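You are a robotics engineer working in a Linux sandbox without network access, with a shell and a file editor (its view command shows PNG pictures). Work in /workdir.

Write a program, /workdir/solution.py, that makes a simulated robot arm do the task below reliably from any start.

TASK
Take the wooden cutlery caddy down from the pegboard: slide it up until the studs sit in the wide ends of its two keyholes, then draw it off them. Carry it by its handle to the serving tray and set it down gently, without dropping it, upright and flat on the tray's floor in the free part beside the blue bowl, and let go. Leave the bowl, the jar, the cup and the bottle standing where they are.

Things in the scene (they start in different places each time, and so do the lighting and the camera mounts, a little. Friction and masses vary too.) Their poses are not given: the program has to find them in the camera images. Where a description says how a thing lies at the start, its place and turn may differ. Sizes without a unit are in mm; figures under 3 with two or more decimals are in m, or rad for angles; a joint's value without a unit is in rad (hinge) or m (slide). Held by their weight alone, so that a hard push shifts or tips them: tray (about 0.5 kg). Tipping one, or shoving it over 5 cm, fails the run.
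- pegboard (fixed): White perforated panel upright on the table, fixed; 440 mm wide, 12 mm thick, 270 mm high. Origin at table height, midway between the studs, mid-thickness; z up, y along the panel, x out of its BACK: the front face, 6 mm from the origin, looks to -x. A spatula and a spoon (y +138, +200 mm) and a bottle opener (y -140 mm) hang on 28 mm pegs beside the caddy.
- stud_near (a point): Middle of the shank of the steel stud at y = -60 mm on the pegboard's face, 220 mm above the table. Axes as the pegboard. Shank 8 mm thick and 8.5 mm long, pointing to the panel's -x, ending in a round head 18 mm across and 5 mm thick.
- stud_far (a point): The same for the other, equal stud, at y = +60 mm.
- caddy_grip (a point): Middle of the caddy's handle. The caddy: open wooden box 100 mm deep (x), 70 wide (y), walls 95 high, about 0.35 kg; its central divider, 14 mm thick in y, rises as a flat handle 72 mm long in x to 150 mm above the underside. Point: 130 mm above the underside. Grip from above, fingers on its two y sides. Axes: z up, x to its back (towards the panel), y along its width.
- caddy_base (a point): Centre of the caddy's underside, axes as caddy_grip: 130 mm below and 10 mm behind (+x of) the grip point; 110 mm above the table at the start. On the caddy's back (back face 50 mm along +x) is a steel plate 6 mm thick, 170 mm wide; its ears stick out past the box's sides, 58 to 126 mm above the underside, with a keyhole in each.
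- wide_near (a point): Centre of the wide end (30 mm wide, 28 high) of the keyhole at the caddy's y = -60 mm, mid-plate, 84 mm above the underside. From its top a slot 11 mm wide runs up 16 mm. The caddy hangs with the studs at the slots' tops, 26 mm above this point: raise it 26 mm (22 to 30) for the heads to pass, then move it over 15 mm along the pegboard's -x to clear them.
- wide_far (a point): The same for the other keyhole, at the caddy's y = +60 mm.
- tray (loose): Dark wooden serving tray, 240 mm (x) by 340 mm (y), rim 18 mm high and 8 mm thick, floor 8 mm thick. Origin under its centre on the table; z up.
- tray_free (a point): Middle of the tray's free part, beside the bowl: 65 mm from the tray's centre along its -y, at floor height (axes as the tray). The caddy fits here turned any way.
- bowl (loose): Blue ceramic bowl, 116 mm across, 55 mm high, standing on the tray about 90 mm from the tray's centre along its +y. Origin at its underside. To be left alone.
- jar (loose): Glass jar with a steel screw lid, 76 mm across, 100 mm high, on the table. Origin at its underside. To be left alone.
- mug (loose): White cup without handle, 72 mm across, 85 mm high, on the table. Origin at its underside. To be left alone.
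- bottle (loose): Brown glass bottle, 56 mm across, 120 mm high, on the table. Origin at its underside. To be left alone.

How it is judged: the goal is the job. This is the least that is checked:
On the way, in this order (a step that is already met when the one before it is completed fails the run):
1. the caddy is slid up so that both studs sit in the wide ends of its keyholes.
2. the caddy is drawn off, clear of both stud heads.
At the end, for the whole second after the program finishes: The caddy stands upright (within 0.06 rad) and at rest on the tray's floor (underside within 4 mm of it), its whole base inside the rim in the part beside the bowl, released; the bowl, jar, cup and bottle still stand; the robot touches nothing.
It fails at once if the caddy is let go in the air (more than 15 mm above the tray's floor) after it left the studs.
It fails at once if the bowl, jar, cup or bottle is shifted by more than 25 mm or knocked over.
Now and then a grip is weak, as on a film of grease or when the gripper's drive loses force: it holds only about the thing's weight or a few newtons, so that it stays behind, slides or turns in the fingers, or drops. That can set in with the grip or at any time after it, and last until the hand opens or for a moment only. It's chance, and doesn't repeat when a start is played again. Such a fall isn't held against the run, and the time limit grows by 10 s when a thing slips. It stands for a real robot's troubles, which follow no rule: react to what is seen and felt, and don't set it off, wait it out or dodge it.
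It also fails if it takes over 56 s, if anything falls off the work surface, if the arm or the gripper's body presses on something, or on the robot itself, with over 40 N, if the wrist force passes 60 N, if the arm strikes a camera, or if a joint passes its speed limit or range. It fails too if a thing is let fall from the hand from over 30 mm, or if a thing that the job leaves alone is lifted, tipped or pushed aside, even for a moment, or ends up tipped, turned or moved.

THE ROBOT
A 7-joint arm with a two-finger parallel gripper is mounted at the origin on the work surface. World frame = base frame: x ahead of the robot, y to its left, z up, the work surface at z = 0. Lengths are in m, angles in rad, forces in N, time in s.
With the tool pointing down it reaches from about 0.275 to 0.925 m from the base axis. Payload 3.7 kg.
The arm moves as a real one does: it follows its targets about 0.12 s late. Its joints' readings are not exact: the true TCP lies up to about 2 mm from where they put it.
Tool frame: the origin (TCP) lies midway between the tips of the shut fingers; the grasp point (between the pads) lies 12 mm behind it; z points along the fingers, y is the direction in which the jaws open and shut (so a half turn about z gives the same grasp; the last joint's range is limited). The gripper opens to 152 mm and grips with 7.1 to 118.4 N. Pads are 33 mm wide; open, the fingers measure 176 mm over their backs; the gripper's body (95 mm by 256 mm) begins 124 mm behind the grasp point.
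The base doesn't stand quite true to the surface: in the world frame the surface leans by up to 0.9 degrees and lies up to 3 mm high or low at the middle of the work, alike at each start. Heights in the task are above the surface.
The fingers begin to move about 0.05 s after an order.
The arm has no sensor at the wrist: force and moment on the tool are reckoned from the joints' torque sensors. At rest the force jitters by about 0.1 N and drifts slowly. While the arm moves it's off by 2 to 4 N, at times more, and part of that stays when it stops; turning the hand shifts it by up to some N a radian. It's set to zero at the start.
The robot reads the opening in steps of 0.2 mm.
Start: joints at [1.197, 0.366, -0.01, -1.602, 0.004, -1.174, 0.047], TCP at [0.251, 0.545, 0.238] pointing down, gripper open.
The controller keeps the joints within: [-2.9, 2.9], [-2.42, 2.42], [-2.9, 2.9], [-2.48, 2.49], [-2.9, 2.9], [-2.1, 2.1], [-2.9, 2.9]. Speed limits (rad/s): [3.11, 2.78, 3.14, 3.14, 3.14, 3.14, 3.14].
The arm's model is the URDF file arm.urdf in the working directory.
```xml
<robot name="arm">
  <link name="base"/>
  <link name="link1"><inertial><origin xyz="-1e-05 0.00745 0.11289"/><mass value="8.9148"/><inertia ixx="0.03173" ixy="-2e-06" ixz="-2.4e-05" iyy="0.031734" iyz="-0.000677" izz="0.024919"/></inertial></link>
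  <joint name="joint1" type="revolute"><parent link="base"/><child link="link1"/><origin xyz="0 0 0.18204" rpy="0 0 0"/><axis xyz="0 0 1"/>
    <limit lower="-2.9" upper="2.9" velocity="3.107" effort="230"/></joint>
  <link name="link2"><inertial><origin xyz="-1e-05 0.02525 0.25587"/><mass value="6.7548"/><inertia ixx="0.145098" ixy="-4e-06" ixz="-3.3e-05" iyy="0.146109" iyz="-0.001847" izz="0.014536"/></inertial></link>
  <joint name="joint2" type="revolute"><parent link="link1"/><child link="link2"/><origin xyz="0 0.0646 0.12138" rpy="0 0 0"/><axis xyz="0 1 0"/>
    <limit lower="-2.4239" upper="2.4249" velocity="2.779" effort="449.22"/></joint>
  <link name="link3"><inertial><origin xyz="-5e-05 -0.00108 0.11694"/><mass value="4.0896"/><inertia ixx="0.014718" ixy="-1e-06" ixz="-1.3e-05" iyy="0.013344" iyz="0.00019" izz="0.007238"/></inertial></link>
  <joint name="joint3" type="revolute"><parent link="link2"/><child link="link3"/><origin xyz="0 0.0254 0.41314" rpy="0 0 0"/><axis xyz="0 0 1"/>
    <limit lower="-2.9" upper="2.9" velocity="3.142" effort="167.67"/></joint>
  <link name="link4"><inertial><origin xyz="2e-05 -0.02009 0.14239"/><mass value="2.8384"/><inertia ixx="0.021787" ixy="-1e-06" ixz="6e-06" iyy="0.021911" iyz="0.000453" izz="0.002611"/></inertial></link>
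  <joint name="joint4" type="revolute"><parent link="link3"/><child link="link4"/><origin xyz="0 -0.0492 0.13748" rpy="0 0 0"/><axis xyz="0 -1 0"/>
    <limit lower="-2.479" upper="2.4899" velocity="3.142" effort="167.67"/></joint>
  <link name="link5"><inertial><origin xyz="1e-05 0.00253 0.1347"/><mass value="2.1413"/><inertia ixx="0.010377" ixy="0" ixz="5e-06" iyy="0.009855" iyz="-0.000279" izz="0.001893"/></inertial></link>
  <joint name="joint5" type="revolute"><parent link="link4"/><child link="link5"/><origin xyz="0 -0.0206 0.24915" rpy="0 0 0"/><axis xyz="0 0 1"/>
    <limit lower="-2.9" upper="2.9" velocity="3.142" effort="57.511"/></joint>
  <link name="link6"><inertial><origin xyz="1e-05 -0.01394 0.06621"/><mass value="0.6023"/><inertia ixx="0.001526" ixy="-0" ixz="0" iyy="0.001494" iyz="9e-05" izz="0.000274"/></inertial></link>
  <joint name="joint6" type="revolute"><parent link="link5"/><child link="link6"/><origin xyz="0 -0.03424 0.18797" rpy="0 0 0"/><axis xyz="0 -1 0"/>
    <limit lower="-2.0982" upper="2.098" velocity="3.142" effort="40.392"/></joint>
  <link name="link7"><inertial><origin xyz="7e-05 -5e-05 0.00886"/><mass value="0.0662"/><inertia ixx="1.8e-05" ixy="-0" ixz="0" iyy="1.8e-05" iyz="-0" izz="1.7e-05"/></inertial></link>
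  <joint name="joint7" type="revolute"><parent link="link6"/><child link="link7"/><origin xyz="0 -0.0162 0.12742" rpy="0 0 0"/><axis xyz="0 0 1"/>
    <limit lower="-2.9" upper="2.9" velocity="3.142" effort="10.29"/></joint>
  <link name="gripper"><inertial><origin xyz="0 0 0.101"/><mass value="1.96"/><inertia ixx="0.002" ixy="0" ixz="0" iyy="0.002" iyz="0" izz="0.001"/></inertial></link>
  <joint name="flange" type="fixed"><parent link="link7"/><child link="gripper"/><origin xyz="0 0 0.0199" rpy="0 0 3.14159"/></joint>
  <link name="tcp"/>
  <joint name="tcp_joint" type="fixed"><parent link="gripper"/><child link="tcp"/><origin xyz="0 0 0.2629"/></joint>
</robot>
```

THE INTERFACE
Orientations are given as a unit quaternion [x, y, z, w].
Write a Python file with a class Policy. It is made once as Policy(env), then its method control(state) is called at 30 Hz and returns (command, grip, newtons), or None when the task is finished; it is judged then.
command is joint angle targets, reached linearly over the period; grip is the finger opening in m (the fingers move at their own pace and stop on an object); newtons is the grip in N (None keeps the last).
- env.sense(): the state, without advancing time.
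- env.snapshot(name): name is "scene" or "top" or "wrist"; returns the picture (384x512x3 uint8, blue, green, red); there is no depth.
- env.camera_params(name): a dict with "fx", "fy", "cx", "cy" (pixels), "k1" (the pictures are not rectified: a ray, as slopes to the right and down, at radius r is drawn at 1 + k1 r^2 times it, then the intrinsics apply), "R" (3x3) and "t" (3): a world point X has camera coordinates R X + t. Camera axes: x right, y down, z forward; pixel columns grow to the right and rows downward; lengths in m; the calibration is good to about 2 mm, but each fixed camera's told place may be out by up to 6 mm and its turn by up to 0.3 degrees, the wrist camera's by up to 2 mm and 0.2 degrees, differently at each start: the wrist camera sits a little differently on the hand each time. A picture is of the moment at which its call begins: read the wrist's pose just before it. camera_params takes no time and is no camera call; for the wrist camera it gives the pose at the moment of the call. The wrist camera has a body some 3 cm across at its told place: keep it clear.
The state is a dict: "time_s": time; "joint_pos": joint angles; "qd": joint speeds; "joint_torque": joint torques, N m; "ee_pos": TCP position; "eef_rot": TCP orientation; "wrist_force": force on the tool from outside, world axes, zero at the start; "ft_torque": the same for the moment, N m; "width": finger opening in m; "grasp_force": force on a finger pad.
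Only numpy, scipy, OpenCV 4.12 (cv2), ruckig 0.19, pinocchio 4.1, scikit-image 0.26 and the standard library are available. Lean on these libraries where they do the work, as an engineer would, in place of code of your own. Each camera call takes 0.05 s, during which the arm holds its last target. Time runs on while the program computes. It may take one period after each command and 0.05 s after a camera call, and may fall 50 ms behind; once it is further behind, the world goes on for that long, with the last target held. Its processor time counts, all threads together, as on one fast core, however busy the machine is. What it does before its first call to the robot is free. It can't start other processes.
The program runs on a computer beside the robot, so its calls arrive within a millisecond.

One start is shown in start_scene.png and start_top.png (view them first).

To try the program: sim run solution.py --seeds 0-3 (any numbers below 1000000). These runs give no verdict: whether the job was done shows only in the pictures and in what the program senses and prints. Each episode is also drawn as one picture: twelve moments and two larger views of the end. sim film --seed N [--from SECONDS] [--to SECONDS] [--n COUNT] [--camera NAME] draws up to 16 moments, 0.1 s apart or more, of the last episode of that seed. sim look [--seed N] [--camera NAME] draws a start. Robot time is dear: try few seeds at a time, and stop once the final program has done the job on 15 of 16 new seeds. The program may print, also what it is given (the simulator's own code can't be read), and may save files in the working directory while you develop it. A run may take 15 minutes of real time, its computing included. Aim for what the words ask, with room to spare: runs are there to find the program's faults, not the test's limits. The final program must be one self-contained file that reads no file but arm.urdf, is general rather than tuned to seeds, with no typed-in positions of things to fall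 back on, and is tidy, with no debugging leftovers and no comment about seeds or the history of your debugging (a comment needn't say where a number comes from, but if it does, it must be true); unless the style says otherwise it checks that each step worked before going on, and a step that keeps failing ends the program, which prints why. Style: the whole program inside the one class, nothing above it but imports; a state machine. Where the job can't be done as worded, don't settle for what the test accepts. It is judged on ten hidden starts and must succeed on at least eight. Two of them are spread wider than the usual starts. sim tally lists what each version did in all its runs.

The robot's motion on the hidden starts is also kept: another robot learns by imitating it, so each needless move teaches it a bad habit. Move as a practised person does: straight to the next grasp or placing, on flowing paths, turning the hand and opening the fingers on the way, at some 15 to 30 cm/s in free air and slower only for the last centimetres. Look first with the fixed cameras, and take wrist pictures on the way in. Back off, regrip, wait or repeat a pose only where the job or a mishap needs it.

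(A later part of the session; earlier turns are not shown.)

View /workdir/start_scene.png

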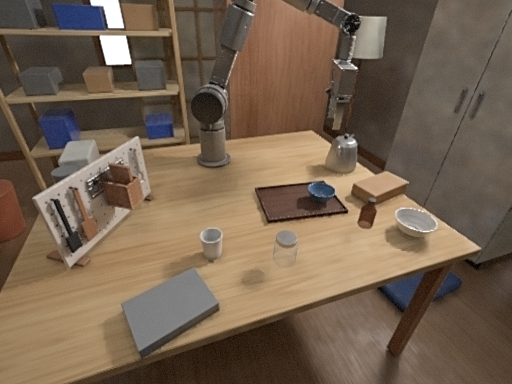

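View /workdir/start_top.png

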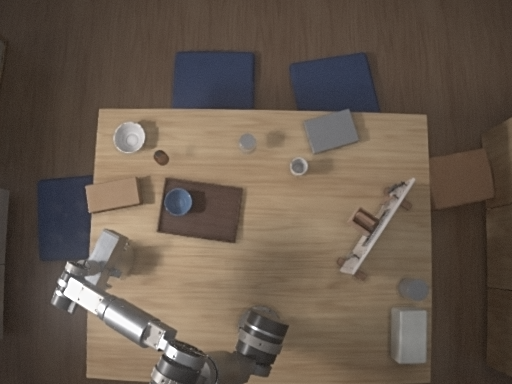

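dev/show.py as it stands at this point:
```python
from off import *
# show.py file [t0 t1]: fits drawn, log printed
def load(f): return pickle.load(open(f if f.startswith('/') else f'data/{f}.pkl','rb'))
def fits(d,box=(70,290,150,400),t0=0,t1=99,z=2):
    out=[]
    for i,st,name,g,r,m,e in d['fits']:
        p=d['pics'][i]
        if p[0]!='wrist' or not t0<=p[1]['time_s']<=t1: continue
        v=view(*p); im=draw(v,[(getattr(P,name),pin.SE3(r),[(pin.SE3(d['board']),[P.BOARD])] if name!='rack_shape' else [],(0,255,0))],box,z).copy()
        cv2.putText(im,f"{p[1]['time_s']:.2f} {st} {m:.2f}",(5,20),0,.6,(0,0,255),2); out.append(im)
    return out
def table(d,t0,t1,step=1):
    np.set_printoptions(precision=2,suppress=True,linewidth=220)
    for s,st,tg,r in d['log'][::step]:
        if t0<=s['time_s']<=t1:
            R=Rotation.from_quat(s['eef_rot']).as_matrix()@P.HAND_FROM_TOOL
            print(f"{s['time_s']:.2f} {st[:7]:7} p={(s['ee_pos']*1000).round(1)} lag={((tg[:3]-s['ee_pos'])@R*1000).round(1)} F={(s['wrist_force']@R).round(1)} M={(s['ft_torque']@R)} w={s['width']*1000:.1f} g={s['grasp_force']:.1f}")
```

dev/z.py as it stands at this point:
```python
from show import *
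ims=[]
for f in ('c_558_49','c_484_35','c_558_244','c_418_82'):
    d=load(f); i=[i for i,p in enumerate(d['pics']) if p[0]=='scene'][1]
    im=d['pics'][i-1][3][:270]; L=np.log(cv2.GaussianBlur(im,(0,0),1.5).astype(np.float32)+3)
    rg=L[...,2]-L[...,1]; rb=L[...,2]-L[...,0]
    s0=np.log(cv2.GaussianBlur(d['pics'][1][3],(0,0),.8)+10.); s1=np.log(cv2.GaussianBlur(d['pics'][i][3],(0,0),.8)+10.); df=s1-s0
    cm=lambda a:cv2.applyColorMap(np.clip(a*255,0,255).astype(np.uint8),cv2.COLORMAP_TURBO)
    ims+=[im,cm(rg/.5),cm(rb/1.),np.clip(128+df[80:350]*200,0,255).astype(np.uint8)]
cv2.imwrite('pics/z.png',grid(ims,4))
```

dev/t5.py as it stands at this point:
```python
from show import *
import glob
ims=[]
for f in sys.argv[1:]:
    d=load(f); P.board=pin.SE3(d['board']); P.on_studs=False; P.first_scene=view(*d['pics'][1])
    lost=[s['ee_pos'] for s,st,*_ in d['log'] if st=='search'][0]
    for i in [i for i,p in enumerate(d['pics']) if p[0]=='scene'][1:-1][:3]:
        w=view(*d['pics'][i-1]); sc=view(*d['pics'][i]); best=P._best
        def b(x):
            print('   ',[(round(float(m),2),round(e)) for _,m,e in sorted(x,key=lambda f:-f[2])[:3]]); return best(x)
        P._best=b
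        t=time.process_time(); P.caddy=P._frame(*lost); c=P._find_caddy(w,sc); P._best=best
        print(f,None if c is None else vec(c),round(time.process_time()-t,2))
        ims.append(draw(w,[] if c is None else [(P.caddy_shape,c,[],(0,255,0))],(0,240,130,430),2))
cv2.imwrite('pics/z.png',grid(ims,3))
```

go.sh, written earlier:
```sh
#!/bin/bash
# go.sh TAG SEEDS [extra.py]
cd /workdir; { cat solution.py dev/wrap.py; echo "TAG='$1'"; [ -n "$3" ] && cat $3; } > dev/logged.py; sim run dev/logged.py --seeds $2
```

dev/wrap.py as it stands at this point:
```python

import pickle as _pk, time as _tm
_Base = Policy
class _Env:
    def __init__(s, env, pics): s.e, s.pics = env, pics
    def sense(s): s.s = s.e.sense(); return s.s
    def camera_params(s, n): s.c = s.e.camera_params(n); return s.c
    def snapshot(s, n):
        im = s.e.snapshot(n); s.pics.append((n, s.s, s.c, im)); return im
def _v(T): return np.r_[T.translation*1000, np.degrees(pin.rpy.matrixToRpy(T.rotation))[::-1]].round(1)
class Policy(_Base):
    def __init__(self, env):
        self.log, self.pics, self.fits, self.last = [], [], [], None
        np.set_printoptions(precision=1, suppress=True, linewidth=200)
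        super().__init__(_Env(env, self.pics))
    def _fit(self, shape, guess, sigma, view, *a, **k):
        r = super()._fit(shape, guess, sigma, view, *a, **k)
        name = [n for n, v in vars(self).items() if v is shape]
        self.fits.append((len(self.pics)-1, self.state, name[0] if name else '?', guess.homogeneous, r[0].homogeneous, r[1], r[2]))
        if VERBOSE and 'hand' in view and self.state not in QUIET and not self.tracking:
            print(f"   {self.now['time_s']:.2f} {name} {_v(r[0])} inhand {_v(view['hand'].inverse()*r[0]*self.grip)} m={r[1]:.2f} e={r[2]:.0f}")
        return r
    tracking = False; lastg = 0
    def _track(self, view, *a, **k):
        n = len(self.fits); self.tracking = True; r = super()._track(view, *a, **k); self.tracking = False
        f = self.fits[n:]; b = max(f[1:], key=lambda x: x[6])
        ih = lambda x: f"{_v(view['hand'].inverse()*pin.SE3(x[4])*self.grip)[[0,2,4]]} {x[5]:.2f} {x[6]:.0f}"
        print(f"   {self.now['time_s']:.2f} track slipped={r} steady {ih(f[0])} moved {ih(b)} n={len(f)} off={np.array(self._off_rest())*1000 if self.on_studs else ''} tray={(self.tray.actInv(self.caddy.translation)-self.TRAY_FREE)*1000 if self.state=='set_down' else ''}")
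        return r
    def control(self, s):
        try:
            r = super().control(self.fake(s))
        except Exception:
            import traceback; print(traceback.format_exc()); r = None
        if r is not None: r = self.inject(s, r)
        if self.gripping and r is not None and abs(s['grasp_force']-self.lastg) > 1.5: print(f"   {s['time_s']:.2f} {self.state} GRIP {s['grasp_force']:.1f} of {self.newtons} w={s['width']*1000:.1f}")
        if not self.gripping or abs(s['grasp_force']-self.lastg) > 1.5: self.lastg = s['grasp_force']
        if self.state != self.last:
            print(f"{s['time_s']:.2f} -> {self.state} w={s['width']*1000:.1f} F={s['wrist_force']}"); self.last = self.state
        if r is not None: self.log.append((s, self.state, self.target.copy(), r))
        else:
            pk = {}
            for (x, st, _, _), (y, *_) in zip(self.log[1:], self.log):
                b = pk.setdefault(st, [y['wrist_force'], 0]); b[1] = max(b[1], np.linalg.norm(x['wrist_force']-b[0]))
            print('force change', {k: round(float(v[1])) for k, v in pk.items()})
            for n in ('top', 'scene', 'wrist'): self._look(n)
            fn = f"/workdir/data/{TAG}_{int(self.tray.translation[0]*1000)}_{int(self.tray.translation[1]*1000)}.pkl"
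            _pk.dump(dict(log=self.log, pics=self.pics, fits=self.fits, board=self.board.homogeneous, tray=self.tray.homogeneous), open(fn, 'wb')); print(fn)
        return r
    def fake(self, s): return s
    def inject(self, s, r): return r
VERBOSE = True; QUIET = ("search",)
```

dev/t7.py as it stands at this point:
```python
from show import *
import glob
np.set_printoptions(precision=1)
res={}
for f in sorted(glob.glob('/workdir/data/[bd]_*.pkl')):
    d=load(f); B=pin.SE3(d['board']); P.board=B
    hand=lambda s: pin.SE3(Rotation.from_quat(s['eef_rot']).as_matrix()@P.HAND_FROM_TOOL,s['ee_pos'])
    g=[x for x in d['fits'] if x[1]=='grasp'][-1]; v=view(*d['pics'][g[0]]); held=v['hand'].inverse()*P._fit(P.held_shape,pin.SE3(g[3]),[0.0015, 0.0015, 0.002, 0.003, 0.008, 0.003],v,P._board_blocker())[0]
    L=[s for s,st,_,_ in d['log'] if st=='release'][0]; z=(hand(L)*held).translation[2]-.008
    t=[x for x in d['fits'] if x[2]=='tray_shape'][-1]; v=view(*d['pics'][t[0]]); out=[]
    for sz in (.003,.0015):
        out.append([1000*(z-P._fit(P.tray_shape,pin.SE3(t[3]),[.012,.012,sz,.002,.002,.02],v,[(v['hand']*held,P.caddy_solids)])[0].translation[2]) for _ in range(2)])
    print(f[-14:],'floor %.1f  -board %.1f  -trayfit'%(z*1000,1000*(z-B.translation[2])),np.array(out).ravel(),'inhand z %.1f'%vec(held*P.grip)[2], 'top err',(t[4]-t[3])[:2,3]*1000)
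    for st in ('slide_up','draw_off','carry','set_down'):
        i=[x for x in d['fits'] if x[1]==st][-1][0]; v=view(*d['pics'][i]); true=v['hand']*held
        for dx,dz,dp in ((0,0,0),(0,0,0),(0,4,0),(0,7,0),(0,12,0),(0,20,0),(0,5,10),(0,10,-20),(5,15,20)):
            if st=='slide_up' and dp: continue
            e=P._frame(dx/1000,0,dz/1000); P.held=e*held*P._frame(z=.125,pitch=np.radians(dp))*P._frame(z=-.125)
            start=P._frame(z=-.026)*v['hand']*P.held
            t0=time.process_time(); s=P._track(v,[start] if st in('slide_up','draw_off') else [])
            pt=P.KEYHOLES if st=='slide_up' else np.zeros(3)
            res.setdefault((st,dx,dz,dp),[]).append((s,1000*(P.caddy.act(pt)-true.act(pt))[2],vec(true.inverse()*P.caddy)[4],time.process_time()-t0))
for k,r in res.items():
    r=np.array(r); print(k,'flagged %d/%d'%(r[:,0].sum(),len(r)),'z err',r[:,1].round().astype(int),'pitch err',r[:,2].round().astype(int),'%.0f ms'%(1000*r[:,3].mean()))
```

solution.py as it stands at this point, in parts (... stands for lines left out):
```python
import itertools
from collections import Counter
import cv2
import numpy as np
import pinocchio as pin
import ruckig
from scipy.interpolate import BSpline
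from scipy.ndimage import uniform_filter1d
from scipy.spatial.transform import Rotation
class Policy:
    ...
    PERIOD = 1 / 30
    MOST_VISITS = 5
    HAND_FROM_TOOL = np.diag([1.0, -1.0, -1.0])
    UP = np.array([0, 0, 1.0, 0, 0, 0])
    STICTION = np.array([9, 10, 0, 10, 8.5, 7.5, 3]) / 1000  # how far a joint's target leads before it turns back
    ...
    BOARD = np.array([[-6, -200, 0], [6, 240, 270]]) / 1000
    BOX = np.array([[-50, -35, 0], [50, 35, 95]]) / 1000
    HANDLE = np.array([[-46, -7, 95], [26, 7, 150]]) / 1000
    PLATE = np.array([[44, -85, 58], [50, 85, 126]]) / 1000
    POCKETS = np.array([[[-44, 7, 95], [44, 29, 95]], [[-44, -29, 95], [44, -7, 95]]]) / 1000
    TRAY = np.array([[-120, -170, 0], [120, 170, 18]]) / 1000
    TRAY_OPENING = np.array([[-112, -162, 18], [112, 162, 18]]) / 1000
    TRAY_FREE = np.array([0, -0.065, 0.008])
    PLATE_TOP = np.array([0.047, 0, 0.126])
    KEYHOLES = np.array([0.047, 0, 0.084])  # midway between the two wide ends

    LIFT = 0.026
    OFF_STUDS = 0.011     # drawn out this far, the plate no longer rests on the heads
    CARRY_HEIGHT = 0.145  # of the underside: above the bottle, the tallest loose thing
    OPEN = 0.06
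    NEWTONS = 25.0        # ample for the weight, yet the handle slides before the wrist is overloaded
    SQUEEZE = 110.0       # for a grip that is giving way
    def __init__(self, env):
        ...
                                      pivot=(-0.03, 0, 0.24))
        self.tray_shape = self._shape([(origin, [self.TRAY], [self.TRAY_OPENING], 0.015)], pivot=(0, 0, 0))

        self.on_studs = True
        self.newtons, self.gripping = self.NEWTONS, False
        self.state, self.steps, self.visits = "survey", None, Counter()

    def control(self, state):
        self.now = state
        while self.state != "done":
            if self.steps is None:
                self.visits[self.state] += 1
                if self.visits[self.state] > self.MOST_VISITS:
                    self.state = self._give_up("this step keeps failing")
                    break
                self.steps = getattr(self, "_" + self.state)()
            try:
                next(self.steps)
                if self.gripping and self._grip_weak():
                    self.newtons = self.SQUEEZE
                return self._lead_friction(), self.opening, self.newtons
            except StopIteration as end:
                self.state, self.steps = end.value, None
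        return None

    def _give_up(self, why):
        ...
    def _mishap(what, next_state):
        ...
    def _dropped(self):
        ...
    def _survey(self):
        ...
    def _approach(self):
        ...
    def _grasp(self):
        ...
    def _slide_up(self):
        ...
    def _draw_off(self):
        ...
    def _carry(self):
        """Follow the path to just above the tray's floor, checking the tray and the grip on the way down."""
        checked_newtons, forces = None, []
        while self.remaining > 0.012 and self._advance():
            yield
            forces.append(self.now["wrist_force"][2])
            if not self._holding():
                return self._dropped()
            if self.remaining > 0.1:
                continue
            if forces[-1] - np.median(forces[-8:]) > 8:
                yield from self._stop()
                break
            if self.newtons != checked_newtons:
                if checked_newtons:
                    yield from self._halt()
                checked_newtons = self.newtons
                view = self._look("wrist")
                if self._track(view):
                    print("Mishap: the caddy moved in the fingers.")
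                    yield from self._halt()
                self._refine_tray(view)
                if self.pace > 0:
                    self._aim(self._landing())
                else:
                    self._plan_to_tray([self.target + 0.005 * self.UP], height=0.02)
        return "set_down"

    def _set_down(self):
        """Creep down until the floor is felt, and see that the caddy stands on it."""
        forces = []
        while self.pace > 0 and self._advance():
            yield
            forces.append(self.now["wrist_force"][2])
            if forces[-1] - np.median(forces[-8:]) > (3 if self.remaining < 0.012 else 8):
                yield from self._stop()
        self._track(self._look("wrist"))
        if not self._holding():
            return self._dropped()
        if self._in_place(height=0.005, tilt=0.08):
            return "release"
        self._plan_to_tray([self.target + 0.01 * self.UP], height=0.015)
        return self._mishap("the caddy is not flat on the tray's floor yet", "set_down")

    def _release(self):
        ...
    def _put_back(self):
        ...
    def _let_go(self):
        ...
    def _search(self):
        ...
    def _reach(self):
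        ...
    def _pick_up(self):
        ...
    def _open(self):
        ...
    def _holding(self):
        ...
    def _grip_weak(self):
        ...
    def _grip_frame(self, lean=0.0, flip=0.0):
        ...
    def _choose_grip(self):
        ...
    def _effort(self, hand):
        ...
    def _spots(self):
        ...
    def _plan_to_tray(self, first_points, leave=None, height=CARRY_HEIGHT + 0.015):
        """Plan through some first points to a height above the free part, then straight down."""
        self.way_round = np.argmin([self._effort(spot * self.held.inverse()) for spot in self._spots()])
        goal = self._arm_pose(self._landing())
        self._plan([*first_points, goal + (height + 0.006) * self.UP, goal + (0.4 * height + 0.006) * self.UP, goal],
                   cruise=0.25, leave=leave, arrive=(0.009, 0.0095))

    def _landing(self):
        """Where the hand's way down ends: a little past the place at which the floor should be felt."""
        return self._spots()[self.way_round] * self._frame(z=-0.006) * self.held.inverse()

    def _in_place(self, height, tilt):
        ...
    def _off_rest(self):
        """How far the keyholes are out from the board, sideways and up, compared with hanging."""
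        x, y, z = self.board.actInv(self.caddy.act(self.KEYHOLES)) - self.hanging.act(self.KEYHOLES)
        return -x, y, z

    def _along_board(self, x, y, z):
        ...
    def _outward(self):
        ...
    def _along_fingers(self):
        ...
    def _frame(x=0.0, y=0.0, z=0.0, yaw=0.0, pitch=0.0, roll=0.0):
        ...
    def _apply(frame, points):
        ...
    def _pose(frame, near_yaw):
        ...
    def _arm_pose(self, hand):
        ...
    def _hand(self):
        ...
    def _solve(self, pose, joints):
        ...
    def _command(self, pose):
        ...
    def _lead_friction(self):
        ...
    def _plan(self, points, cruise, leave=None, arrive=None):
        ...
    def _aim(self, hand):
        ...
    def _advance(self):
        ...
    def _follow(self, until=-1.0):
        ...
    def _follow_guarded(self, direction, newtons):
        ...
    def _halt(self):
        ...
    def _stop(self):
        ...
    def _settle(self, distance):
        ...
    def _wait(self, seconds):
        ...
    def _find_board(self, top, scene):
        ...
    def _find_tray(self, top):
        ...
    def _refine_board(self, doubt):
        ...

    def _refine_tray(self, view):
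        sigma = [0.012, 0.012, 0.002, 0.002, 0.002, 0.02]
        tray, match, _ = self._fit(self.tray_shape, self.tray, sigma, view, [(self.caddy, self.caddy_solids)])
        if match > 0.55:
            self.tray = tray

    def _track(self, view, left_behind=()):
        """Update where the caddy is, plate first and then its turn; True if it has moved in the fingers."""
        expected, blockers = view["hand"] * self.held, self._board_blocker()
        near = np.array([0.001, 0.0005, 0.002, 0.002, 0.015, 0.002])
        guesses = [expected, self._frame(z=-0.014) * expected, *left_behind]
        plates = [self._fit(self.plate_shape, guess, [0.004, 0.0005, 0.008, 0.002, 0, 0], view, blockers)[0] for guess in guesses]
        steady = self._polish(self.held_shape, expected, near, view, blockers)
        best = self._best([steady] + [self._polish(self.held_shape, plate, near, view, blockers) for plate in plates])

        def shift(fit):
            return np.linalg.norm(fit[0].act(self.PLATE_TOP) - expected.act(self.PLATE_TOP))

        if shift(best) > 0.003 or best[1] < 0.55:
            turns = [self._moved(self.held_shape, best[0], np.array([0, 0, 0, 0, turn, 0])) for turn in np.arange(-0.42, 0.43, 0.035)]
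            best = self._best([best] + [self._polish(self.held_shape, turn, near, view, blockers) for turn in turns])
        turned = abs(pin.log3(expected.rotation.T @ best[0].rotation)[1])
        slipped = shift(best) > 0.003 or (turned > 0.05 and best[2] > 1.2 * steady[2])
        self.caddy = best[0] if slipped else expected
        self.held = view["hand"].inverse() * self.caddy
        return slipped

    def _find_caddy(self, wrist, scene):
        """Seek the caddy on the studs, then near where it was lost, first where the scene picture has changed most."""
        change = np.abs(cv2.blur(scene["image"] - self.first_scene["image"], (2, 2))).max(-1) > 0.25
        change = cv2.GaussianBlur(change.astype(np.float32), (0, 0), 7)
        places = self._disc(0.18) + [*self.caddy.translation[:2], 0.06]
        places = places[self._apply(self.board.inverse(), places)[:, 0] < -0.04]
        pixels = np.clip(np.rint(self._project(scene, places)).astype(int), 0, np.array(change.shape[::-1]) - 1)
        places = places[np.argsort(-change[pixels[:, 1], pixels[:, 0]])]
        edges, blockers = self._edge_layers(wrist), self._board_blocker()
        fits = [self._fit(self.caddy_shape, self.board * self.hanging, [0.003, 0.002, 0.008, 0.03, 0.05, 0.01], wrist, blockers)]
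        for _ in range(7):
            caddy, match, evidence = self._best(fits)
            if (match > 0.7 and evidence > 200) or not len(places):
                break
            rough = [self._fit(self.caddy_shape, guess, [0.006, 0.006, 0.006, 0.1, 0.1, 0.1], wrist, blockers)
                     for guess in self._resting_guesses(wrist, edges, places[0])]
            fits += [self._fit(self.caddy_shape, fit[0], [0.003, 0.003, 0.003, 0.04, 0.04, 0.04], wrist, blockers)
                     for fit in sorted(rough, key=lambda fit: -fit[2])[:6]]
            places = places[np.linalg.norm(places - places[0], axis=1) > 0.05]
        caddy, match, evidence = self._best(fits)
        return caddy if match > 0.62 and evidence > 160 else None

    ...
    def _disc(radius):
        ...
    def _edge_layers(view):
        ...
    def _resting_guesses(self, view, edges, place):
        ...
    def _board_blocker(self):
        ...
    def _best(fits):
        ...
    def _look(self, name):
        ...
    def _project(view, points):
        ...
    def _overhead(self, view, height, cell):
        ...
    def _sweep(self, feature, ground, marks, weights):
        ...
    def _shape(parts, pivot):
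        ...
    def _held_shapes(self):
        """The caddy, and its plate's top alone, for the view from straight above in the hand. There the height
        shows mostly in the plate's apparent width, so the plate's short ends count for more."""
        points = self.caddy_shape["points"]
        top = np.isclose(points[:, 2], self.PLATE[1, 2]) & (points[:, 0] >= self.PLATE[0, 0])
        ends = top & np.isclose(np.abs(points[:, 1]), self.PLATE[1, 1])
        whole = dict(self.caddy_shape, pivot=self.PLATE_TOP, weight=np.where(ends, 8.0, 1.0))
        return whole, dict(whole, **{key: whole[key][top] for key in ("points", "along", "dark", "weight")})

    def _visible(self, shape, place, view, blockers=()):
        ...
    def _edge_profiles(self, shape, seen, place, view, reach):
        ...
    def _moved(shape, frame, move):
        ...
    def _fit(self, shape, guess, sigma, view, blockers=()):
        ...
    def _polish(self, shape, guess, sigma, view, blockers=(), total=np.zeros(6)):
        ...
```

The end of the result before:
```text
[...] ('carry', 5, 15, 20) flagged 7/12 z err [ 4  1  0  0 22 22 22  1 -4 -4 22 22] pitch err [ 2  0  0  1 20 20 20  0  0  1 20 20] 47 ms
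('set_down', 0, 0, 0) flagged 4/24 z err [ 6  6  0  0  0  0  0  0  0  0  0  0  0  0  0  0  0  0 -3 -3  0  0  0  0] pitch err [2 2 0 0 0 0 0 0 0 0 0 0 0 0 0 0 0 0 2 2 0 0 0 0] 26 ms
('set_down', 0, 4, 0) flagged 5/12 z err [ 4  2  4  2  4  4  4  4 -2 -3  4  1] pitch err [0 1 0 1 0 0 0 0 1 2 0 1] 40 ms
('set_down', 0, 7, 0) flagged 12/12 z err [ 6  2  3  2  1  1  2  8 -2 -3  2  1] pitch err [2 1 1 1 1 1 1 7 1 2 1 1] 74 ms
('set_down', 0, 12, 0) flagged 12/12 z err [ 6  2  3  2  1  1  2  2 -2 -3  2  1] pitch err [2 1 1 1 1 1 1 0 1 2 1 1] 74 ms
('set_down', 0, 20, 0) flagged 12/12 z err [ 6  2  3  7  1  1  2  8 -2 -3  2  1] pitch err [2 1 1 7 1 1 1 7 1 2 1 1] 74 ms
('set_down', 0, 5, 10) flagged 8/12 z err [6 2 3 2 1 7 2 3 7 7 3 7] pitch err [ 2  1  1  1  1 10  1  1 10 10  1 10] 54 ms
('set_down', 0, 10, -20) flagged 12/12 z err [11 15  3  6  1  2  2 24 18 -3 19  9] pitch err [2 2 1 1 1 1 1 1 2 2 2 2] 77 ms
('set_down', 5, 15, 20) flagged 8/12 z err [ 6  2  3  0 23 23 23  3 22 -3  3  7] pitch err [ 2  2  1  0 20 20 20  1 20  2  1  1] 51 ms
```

```bash
cd /workdir; cat > dev/z.py <<'E'
from show import *
ims=[]
for f in ('b_420_251','d_528_45','d_557_203'):
    d=load(f); P.board=pin.SE3(d['board'])
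    for st in ('draw_off','carry','set_down'):
        i=[x for x in d['fits'] if x[1]==st][-1][0]; v=view(*d['pics'][i])
        pl=P._fit(P.plate_shape,v['hand']*P.grip.inverse(),[.004,.002,.008,.002,0,0],v)
        print(f,st,vec(v['hand'].inverse()*pl[0]*P.grip),pl[1:])
        im=draw(v,[(P.plate_shape,pl[0],[],(0,255,0))],(135,180,160,400),8)
        ims.append(np.hstack([im[:,:330],im[:,-330:]]))
cv2.imwrite('pics/z.png',grid(ims,3))
E
python dev/z.py
```

View /workdir/pics/z.png

```text
b_420_251 draw_off [ 1.1 -0.2  1.6  0.   0.   0. ] (np.float64(0.7365386722511711), np.float64(186.00389583036178))
b_420_251 carry [1.2 0.2 2.9 0.  0.  0. ] (np.float64(0.8702720835876954), np.float64(262.4869927560446))
b_420_251 set_down [ 1.5  1.   4.7  0.   0.  -0. ] (np.float64(0.9352410423002481), np.float64(327.5870234776184))
d_528_45 draw_off [ 0.1 -0.1  1.4  0.   0.  -0. ] (np.float64(0.8296609997748696), np.float64(220.1970065786205))
d_528_45 carry [ 0.2  0.6 -3.8  0.  -0.   0. ] (np.float64(0.8699356604611165), np.float64(256.9201660793932))
d_528_45 set_down [ 0.6  0.  -2.3  0.   0.  -0. ] (np.float64(0.9351689631274509), np.float64(312.7867203871565))
d_557_203 draw_off [ 1.   0.7  1.7  0.  -0.  -0. ] (np.float64(0.7476680164387944), np.float64(197.19935213700057))
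d_557_203 carry [1.  0.1 2.4 0.  0.  0. ] (np.float64(0.9310696860437392), np.float64(257.9602164405823))
d_557_203 set_down [ 1.3  0.3  2.6  0.  -0.   0. ] (np.float64(0.8783493757294609), np.float64(302.5707113806073))
```

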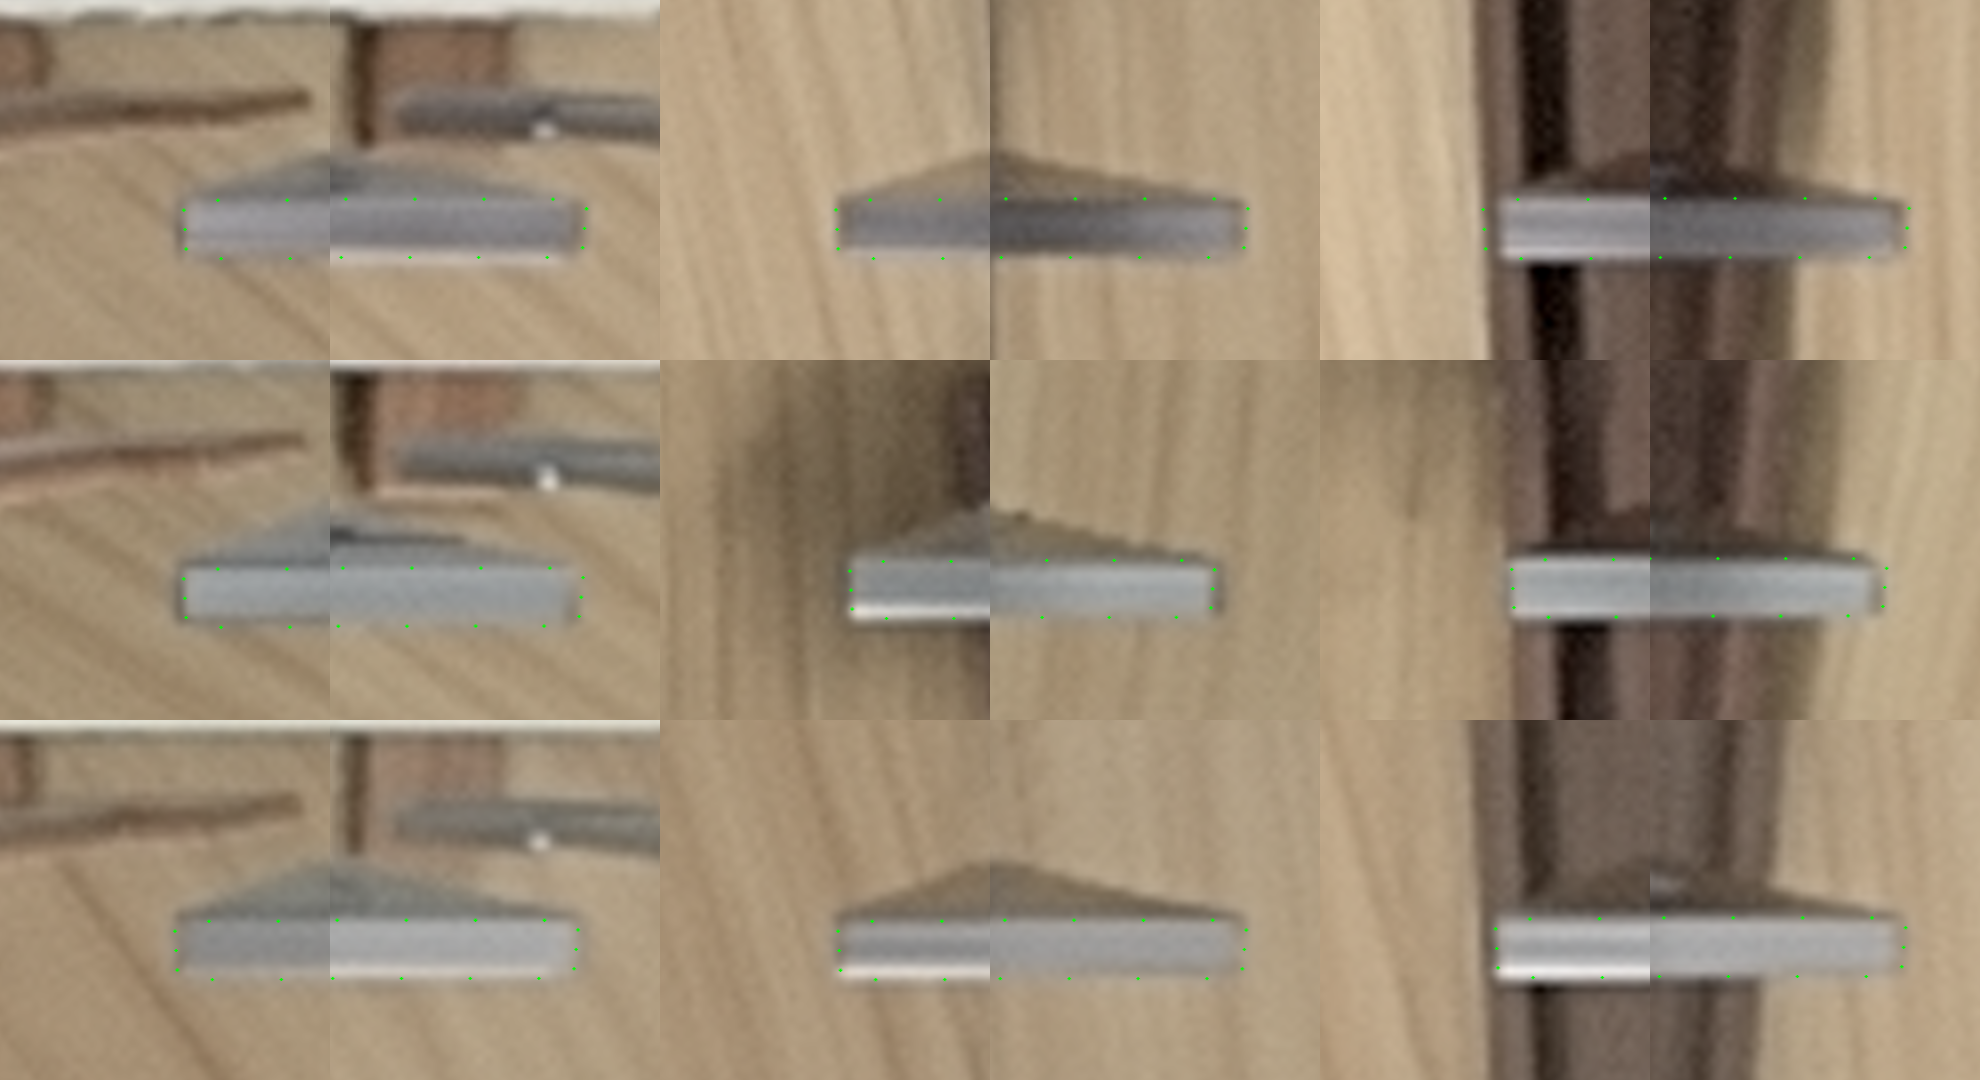

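```bash
cd /workdir; python - <<'E'
s=open('solution.py').read()
def rep(a,b):
    global s
    assert s.count(a)==1,(s.count(a),a)
    s=s.replace(a,b)
def span(a,b,new):
    global s
    i=s.index(a); j=s.index(b,i) if b else len(s); s=s[:i]+new+s[j:]
span("    def _track(","    def _find_caddy",'''    def _track(self, view, left_behind=()):
        """Update where the caddy is, its plate first and then its turn; returns how far it slipped, or 0."""
        expected, blockers = view["hand"] * self.held, self._board_blocker()
        close = np.array([0.001, 0.0005, 0.002, 0.002, 0.015, 0.002])
        guesses = [self._frame(z=rise) * expected for rise in (0, -0.014, 0.012)] + list(left_behind)
        plates = [self._fit(self.plate_shape, guess, [0.004, 0.0005, 0.008, 0.002, 0, 0], view, blockers)[0]
                  for guess in guesses]
        fits = [self._polish(self.held_shape, guess, close, view, blockers) for guess in [expected, *plates]]
        caddy, match, evidence = self._best(fits)
        if np.linalg.norm(caddy.act(self.PLATE_TOP) - expected.act(self.PLATE_TOP)) > 0.003 or match < 0.55:
            turns = [self._moved(self.held_shape, caddy, np.r_[0, 0, 0, 0, turn, 0]) for turn in np.linspace(-0.42, 0.42, 25)]
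            caddy, _, evidence = self._best(fits + [self._polish(self.held_shape, turn, close, view, blockers) for turn in turns])
        shift = caddy.act(self.PLATE_TOP) - expected.act(self.PLATE_TOP)
        turn = abs(pin.log3(expected.rotation.T @ caddy.rotation)[1])
        slid = shift[2] < -0.003 or np.linalg.norm(shift) > 0.008
        turned = turn > 0.06 and evidence > 1.3 * fits[0][2] and not self.on_studs
        self.caddy = caddy if slid or turned else expected
        self.held = view["hand"].inverse() * self.caddy
        return max(np.linalg.norm(shift), 0.1 * turn) if slid or turned else 0.0

''')
rep('''    KEYHOLES = np.array([0.047, 0, 0.084])  # midway between the two wide ends
''','')
s=s.replace("self.KEYHOLES","self.PLATE_TOP").replace("How far the keyholes are out","How far the plate is out")
rep('''                if self._track(view):
                    print("Mishap: the caddy moved in the fingers.")
''','''                if self._track(view) > 0.008:
                    print("Mishap: the caddy moved in the fingers.")
''')
rep("if self._in_place(height=0.005, tilt=0.08):","if self._in_place(height=0.008 if self.pace == 0 else 0.003, tilt=0.08):")
rep("self._frame(z=-0.006)","self._frame(z=-0.005)")
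rep("goal + (height + 0.006) * self.UP, goal + (0.4 * height + 0.006) * self.UP","goal + (height + 0.005) * self.UP, goal + (0.4 * height + 0.005) * self.UP")
rep("arrive=(0.009, 0.0095)","arrive=(0.008, 0.009)")
rep('''        caddy, match, evidence = self._best(fits)
        return caddy if match > 0.62 and evidence > 160 else None
''','''        fits += self._fit_resting(wrist, edges, self._best(fits)[0].act(self.BOX.mean(0)))
        caddy, match, evidence = self._best(fits)
        return caddy if match > 0.62 and evidence > 160 else None

    def _fit_resting(self, view, edges, place):
        blockers = self._board_blocker()
        rough = [self._fit(self.caddy_shape, guess, [0.006, 0.006, 0.006, 0.1, 0.1, 0.1], view, blockers)
                 for guess in self._resting_guesses(view, edges, place)]
        return [self._fit(self.caddy_shape, caddy, [0.003, 0.003, 0.003, 0.04, 0.04, 0.04], view, blockers)
                for caddy, _, _ in sorted(rough, key=lambda fit: -fit[2])[:6]]
''')
span("            rough = [self._fit(self.caddy_shape, guess, [0.006, 0.006, 0.006, 0.1, 0.1, 0.1], wrist","            places = places[np.linalg.norm(places - places[0]","            fits += self._fit_resting(wrist, edges, places[0])\n")
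rep("            caddy, match, evidence = self._best(fits)\n            if (match","            _, match, evidence = self._best(fits)\n            if (match")
open('solution.py','w').write(s)
s=open('dev/wrap.py').read()
i=s.index("        f = self.fits[n:]"); j=s.index("        return r\n    def control")
s=s[:i]+'''        print(f"   {self.now['time_s']:.2f} track slip={r*1000:.1f} inhand {_v(self.held*self.grip)[[0,2,4]]} off={np.array(self._off_rest())*1000 if self.on_studs else ''} tray={(self.tray.actInv(self.caddy.translation)-self.TRAY_FREE)*1000 if self.state=='set_down' else ''}")
'''+s[j:]
open('dev/wrap.py','w').write(s)
s=open('dev/t7.py').read().replace("append((s,","append((s>0,"); open('dev/t7.py','w').write(s)
E
OMP_NUM_THREADS=1 python dev/t7.py | grep "0, 0, 0\|-20\|slide_up"; OMP_NUM_THREADS=1 python dev/t5.py c_558_49 c_484_35 c_558_244 c_418_82 | grep ^c_
cat > dev/mk.sh <<'E'
(cat dev/inj.py; echo "PLANS=[$1]") > dev/i.py
E
sh dev/mk.sh "dict(state='draw_off',delay=(0.0,.35),dur=.07,w=.0146)"; dev/go.sh e 20-22 dev/i.py | grep -v "rack_shape\|tray_shape\|drawn"
sh dev/mk.sh "dict(state='carry',delay=(0.2,1.9),dur=.07,w=.0146)"; dev/go.sh e 23-25 dev/i.py | grep -v "rack_shape\|tray_shape\|drawn"
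```

```text
c_558_49 [ 509.9 -230.   -11.4 -116.2    1.     0.5] 0.86
c_484_35 [ 481.7   18.1   29.8 -104.3    0.7   50.4] 0.79
c_558_244 [ 603.5 -246.2   -7.6 -127.3    0.3    0. ] 0.9
c_418_82 None 3.46
c_418_82 [387.6  73.3  55.1 -59.  -23.   81.2] 3.5
c_418_82 None 2.6
seed 20: ran (15.38 s, 0.27 s of it while the program computed)
  peaks (forces smoothed over 0.04 s; joint_speed as a share of its limit): {'wrist_N': 23.94, 'joint_speed': 0.19}
  printed:
    PLAN {'state': 'draw_off', 'delay': 0.11220149162243569, 'dur': 0.07, 'w': 0.0146}
    0.00 -> approach w=152.4 F=[0. 0. 0.]
    5.17 -> grasp w=59.9 F=[ 0.3 -8.   1.4]
       5.63 ['held_shape'] [ 546.1 -342.7  104.3 -134.2   -1.2    0.2] inhand [ 0.9  0.7  0.4 -0.1 -0.1 -0.1] m=0.87 e=295
    5.63 -> slide_up w=13.9 F=[ 0.4 -7.3  3.7]
       6.38 track slip=0.0 inhand [ 0.9  0.4 -0.1] off=[-0.9  0.3 26.7] tray=
    6.38 -> draw_off w=13.9 F=[ 0.9 -6.6 -2.9]
       6.57 draw_off GRIP 0.0 of 25.0 w=14.1
       6.63 draw_off GRIP 25.3 of 25.0 w=13.9
       6.73 track slip=26.4 inhand [  1.1 -26.   -0.1] off=[-0.4 -0.6  2.5] tray=
    Mishap: the caddy did not come off the studs.
    6.73 -> let_go w=13.9 F=[ -7.8 -19.   -4. ]
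       7.12 ['caddy_shape'] [ 546.4 -341.   102.9 -134.3   -0.8    0.5] inhand [  0.6   0.4 -29.4  -0.4   0.5   0.2] m=0.89 e=331
       7.12 ['caddy_shape'] [ 546.6 -340.7  102.6 -134.3   -0.7    0.5] inhand [  0.5   0.3 -29.7  -0.4   0.6   0.2] m=0.89 e=335
    7.12 -> reach w=58.2 F=[ 0.4 -8.1 -0.5]
    7.77 -> grasp w=59.9 F=[ 0.1 -7.   1.7]
       8.23 ['held_shape'] [ 546.6 -341.6  104.5 -134.4   -0.8    0.4] inhand [ 0.2  0.6  1.5 -0.1 -0.1 -0. ] m=0.90 e=280
    8.23 -> slide_up w=13.9 F=[-0.3 -6.7  4.9]
       8.98 track slip=0.0 inhand [ 0.2  1.5 -0.1] off=[-0.2  0.4 26.7] tray=
    8.98 -> draw_off w=13.9 F=[ 0.3 -8.9 -3.1]
       9.57 track slip=0.0 inhand [ 0.2  1.5 -0.1] off=[16.6 -0.5 27.5] tray=
    9.57 -> carry w=13.9 F=[ 0.2 -8.6 -2. ]
       11.62 track slip=0.0 inhand [ 0.2  1.5 -0.1] off= tray=
    12.17 -> set_down w=13.9 F=[ 2.7 -6.9 -2.3]
       12.87 track slip=0.0 inhand [ 0.2  1.5 -0.1] off= tray=[-0.3  0.8  0.2]
    12.87 -> release w=13.9 F=[-4.4 -5.9 25.9]
       13.88 ['caddy_shape'] [419.5 135.5   3.  -96.6   0.8   0.2] inhand [ -0.7   1.3 -56.9   0.1   0.7   0.3] m=0.86 e=562
    13.88 -> done w=59.9 F=[ 2.6 -6.9 -0.8]
    force change {'approach': 9, 'grasp': 4, 'slide_up': 10, 'draw_off': 31, 'let_go': 16, 'reach': 4, 'carry': 5, 'set_down': 14, 'release': 15}
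    /workdir/data/e_427_196.pkl
seed 21: ran (15.15 s, 0.27 s of it while the program computed)
  peaks (forces smoothed over 0.04 s; joint_speed as a share of its limit): {'wrist_N': 16.83, 'joint_speed': 0.21}
  printed:
    PLAN {'state': 'draw_off', 'delay': 0.03593506187927617, 'dur': 0.07, 'w': 0.0146}
    0.00 -> approach w=152.4 F=[0. 0. 0.]
    5.13 -> grasp w=59.9 F=[-0.2 -0.2  1. ]
       5.60 ['held_shape'] [ 466.5 -357.9  103.6 -146.6   -1.3    0.2] inhand [ 0.7  0.2  0.6 -0.  -0.  -0.1] m=0.94 e=302
    5.60 -> slide_up w=13.9 F=[-0.7  1.9  7.1]
       6.35 track slip=0.0 inhand [ 0.7  0.6 -0. ] off=[-0.8 -0.  26.4] tray=
    6.35 -> draw_off w=13.9 F=[-1.2 -0.6 -5.3]
       6.50 draw_off GRIP 0.0 of 25.0 w=14.1
       6.57 draw_off GRIP 23.6 of 25.0 w=13.9
       6.70 track slip=31.4 inhand [  7.4 -39.5 -18. ] off=[-0.7 -0.6  2.4] tray=
    Mishap: the caddy did not come off the studs.
    6.70 -> let_go w=13.9 F=[-13.8 -13.6  -9.7]
       7.08 ['caddy_shape'] [ 442.6 -371.6  100.9 -146.5  -13.2    0.2] inhand [  4.7  -0.8 -34.1  -0.  -11.8  -0.2] m=0.63 e=296
       7.08 ['caddy_shape'] [ 466.  -356.8  102.8 -146.6   -1.3    0.2] inhand [  0.4  -0.3 -29.2  -0.2   0.1  -0.1] m=0.90 e=355
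    7.08 -> reach w=58.2 F=[-1.7 -1.  -1.2]
    7.73 -> grasp w=59.9 F=[-1.3 -0.1  1.1]
       8.20 ['held_shape'] [ 466.  -357.6  103.6 -146.6   -1.3    0.2] inhand [-0.5  0.3  0.4 -0.1  0.1 -0.1] m=0.87 e=265
    8.20 -> slide_up w=13.9 F=[-0.9  0.8  2.1]
       9.12 track slip=0.0 inhand [-0.5  0.4  0.1] off=[ 0.5 -1.2 24.9] tray=
    9.12 -> draw_off w=13.9 F=[-1.8  0.5 -5. ]
       9.70 track slip=0.0 inhand [-0.5  0.4  0.1] off=[17.3 -1.1 27.5] tray=
    9.70 -> carry w=13.9 F=[-2.5 -0.5 -3.7]
       11.42 track slip=0.0 inhand [-0.5  0.4  0.1] off= tray=
    11.93 -> set_down w=13.9 F=[-0.5 -2.  -4.3]
       12.63 track slip=0.0 inhand [-0.5  0.4  0.1] off= tray=[0.6 1.3 0.4]
    12.63 -> release w=13.9 F=[-1.3  1.5 13. ]
       13.65 ['caddy_shape'] [422.6  20.9   2.7 -85.    0.7   0.3] inhand [ -1.7   1.3 -58.   -0.    0.7   0.3] m=0.84 e=545
    13.65 -> done w=59.9 F=[ 1.  -1.5 -0.6]
    force change {'approach': 4, 'grasp': 7, 'slide_up': 17, 'draw_off': 17, 'let_go': 18, 'reach': 5, 'carry': 5, 'set_down': 14, 'release': 13}
    /workdir/data/e_416_81.pkl
seed 22: ran (12.44 s, 0.26 s of it while the program computed)
  peaks (forces smoothed over 0.04 s; joint_speed as a share of its limit): {'wrist_N': 32.1, 'joint_speed': 0.19}
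  printed:
    PLAN {'state': 'draw_off', 'delay': 0.322590265173656, 'dur': 0.07, 'w': 0.0146}
    0.00 -> approach w=152.4 F=[0. 0. 0.]
    5.19 -> grasp w=59.9 F=[1.9 1.8 0.5]
       5.66 ['held_shape'] [ 554.3 -350.8  102.8 -130.4   -1.4    0.2] inhand [ 0.5  0.1  0.8 -0.  -0.1 -0.1] m=0.90 e=287
    5.66 -> slide_up w=13.9 F=[1.8 2.1 3.1]
       6.41 track slip=0.0 inhand [ 0.5  0.8 -0.1] off=[-0.5  0.2 26.9] tray=
    6.41 -> draw_off w=13.9 F=[ 2.8  1.7 -3.3]
       6.83 draw_off GRIP 0.0 of 25.0 w=14.1
       6.89 draw_off GRIP 25.0 of 25.0 w=13.9
       6.99 track slip=10.5 inhand [ -2.4 -12.6  -4.6] off=[19.8 -0.4 18.2] tray=
    6.99 -> carry w=13.9 F=[ 0.5 -0.1 -2.6]
       8.91 track slip=0.0 inhand [ -2.4 -12.6  -4.6] off= tray=
    9.43 -> set_down w=13.9 F=[ 2.2  1.1 -2.8]
       9.93 track slip=0.0 inhand [ -2.4 -12.6  -4.6] off= tray=[0.3 0.7 2.9]
    9.93 -> release w=13.9 F=[-3.7 -6.7 33.3]
       10.94 ['caddy_shape'] [ 448.5   84.     1.9 -102.6    0.7    0.4] inhand [ -0.9   1.3 -71.9  -0.1  -4.    0.3] m=0.76 e=460
    10.94 -> done w=59.9 F=[1.4 1.5 0.1]
    force change {'approach': 6, 'grasp': 3, 'slide_up': 9, 'draw_off': 4, 'carry': 5, 'set_down': 25, 'release': 26}
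    /workdir/data/e_461_145.pkl
3 run
seed 23: ran (12.9 s, 0.27 s of it while the program computed)
  peaks (forces smoothed over 0.04 s; joint_speed as a share of its limit): {'wrist_N': 51.56, 'joint_speed': 0.26}
  printed:
    PLAN {'state': 'carry', 'delay': 1.4281988036070647, 'dur': 0.07, 'w': 0.0146}
    0.00 -> approach w=152.4 F=[0. 0. 0.]
    4.77 -> grasp w=59.9 F=[-9.2  0.   0.3]
       5.23 ['held_shape'] [ 450.  -274.4  104.6 -146.    -0.9    0.1] inhand [ 1.   0.2  1.4 -0.  -0.1 -0.1] m=0.85 e=282
    5.23 -> slide_up w=13.9 F=[-8.4  2.8  8.3]
       5.98 track slip=0.0 inhand [ 1.   1.4 -0.1] off=[-0.8 -0.2 27.2] tray=
    5.98 -> draw_off w=13.9 F=[-8.2  2.2 -4.6]
       6.57 track slip=0.0 inhand [ 1.   1.4 -0.1] off=[15.7 -0.5 28.2] tray=
    6.57 -> carry w=13.9 F=[-9.8 -1.2 -3.7]
       8.08 carry GRIP 0.0 of 25.0 w=14.1
       8.15 carry GRIP 25.3 of 25.0 w=13.9
       8.38 track slip=25.5 inhand [  0.1 -23.6   0.4] off= tray=
    Mishap: the caddy moved in the fingers.
    9.23 -> set_down w=13.8 F=[-7.9 -2.4 -3.8]
       9.33 track slip=13.7 inhand [-1.6 -4.4  8.3] off= tray=[-0.8 20.  28.2]
    Mishap: the caddy is not flat on the tray's floor yet.
       9.85 track slip=11.4 inhand [0.1 4.2 5.1] off= tray=[-4.5  1.3 31.5]
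    Mishap: the caddy is not flat on the tray's floor yet.
       10.37 track slip=0.0 inhand [0.1 4.2 5.1] off= tray=[-5.   2.7 29.2]
    Mishap: the caddy is not flat on the tray's floor yet.
       10.88 track slip=0.0 inhand [0.1 4.2 5.1] off= tray=[-4.9  1.8 27.8]
    Mishap: the caddy is not flat on the tray's floor yet.
       11.40 track slip=0.0 inhand [0.1 4.2 5.1] off= tray=[-4.9  1.5 26.6]
    Mishap: the caddy is not flat on the tray's floor yet.
    Stopped at 'set_down': this step keeps failing.
    11.40 -> done w=13.9 F=[-17.9   0.8  51.8]
    force change {'approach': 10, 'grasp': 8, 'slide_up': 15, 'draw_off': 5, 'carry': 32, 'set_down': 60}
    /workdir/data/e_585_195.pkl
seed 24: ran (11.97 s, 0.26 s of it while the program computed)
  peaks (forces smoothed over 0.04 s; joint_speed as a share of its limit): {'wrist_N': 31.73, 'joint_speed': 0.21}
  printed:
    PLAN {'state': 'carry', 'delay': 0.9312448538231102, 'dur': 0.07, 'w': 0.0146}
    0.00 -> approach w=152.4 F=[0. 0. 0.]
    4.96 -> grasp w=59.9 F=[ 2.3 -0.2  1.3]
       5.42 ['held_shape'] [ 462.2 -343.9  101.7 -134.6   -1.3   -0. ] inhand [ 0.8  2.3  1.6 -0.  -0.1 -0.1] m=0.87 e=299
    5.42 -> slide_up w=13.9 F=[2.  1.  6.8]
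       6.17 track slip=0.0 inhand [ 0.8  1.6 -0.1] off=[-1.   0.5 27.4] tray=
    6.17 -> draw_off w=13.9 F=[ 3.8 -0.5 -4.9]
       6.76 track slip=0.0 inhand [ 0.8  1.6 -0.1] off=[16.  -0.3 28.6] tray=
    6.76 -> carry w=13.9 F=[ 1.1 -2.6 -3.8]
       7.78 carry GRIP 0.0 of 25.0 w=14.1
       7.84 carry GRIP 24.6 of 25.0 w=13.9
       8.38 track slip=23.8 inhand [ -0.  -21.9   0.3] off= tray=
    Mishap: the caddy moved in the fingers.
    9.26 -> set_down w=13.9 F=[ 2.8  0.8 -3.5]
       9.46 track slip=0.0 inhand [ -0.  -21.9   0.3] off= tray=[-2.3  3.6  3.6]
    9.46 -> release w=13.9 F=[-5.3  5.7 34.2]
       10.47 ['caddy_shape'] [438.6  20.8   2.7 -92.6   0.6   0.3] inhand [ -0.8   2.5 -81.2   0.1   0.7   0.6] m=0.68 e=384
    10.47 -> done w=59.9 F=[ 2.   0.1 -1. ]
    force change {'approach': 5, 'grasp': 8, 'slide_up': 13, 'draw_off': 4, 'carry': 32, 'set_down': 13, 'release': 25}
    /workdir/data/e_443_80.pkl
seed 25: ran (12.22 s, 0.27 s of it while the program computed)
  peaks (forces smoothed over 0.04 s; joint_speed as a share of its limit): {'wrist_N': 36.83, 'joint_speed': 0.18}
  printed:
    PLAN {'state': 'carry', 'delay': 1.0410920158969876, 'dur': 0.07, 'w': 0.0146}
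    0.00 -> approach w=152.4 F=[0. 0. 0.]
    5.27 -> grasp w=59.9 F=[-0.2  1.1  1.7]
       5.73 ['held_shape'] [ 434.1 -413.6  101.4 -138.6   -1.3    0.2] inhand [ 0.7  2.1  2.3 -0.1 -0.1 -0.1] m=0.73 e=246
    5.73 -> slide_up w=13.9 F=[0.5 0.8 3.9]
       6.48 track slip=0.0 inhand [ 0.7  2.3 -0.1] off=[-0.7  0.4 28.5] tray=
    6.48 -> draw_off w=13.9 F=[ 0.7  0.9 -3.2]
       7.07 track slip=0.0 inhand [ 0.7  2.3 -0.1] off=[16.  -0.2 29.7] tray=
    7.07 -> carry w=13.9 F=[-1.4 -0.5 -1.3]
       8.18 carry GRIP 0.0 of 25.0 w=14.1
       8.25 carry GRIP 25.2 of 25.0 w=13.9
       8.65 track slip=23.3 inhand [  0.7 -20.4   0.6] off= tray=
    Mishap: the caddy moved in the fingers.
    9.53 -> set_down w=13.9 F=[-1.2  1.1 -1.9]
       9.70 track slip=0.0 inhand [  0.7 -20.4   0.6] off= tray=[-1.7  1.2  5.4]
    9.70 -> release w=13.9 F=[-7.8  4.2 47. ]
       10.72 ['caddy_shape'] [549.3 -63.9   4.2 -78.6   0.1   0.1] inhand [ -0.3   3.  -79.    0.1   0.6   0.3] m=0.83 e=480
    10.72 -> done w=59.9 F=[-1.   1.5 -1.2]
    force change {'approach': 5, 'grasp': 6, 'slide_up': 10, 'draw_off': 4, 'carry': 30, 'set_down': 49, 'release': 50}
    /workdir/data/e_537_-1.pkl
3 run
Traceback (most recent call last):
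  File "/workdir/dev/t7.py", line 21, in <module>
    pt=P.KEYHOLES if st=='slide_up' else np.zeros(3)
       ^^^^^^^^^^
AttributeError: 'Policy' object has no attribute 'KEYHOLES'
```

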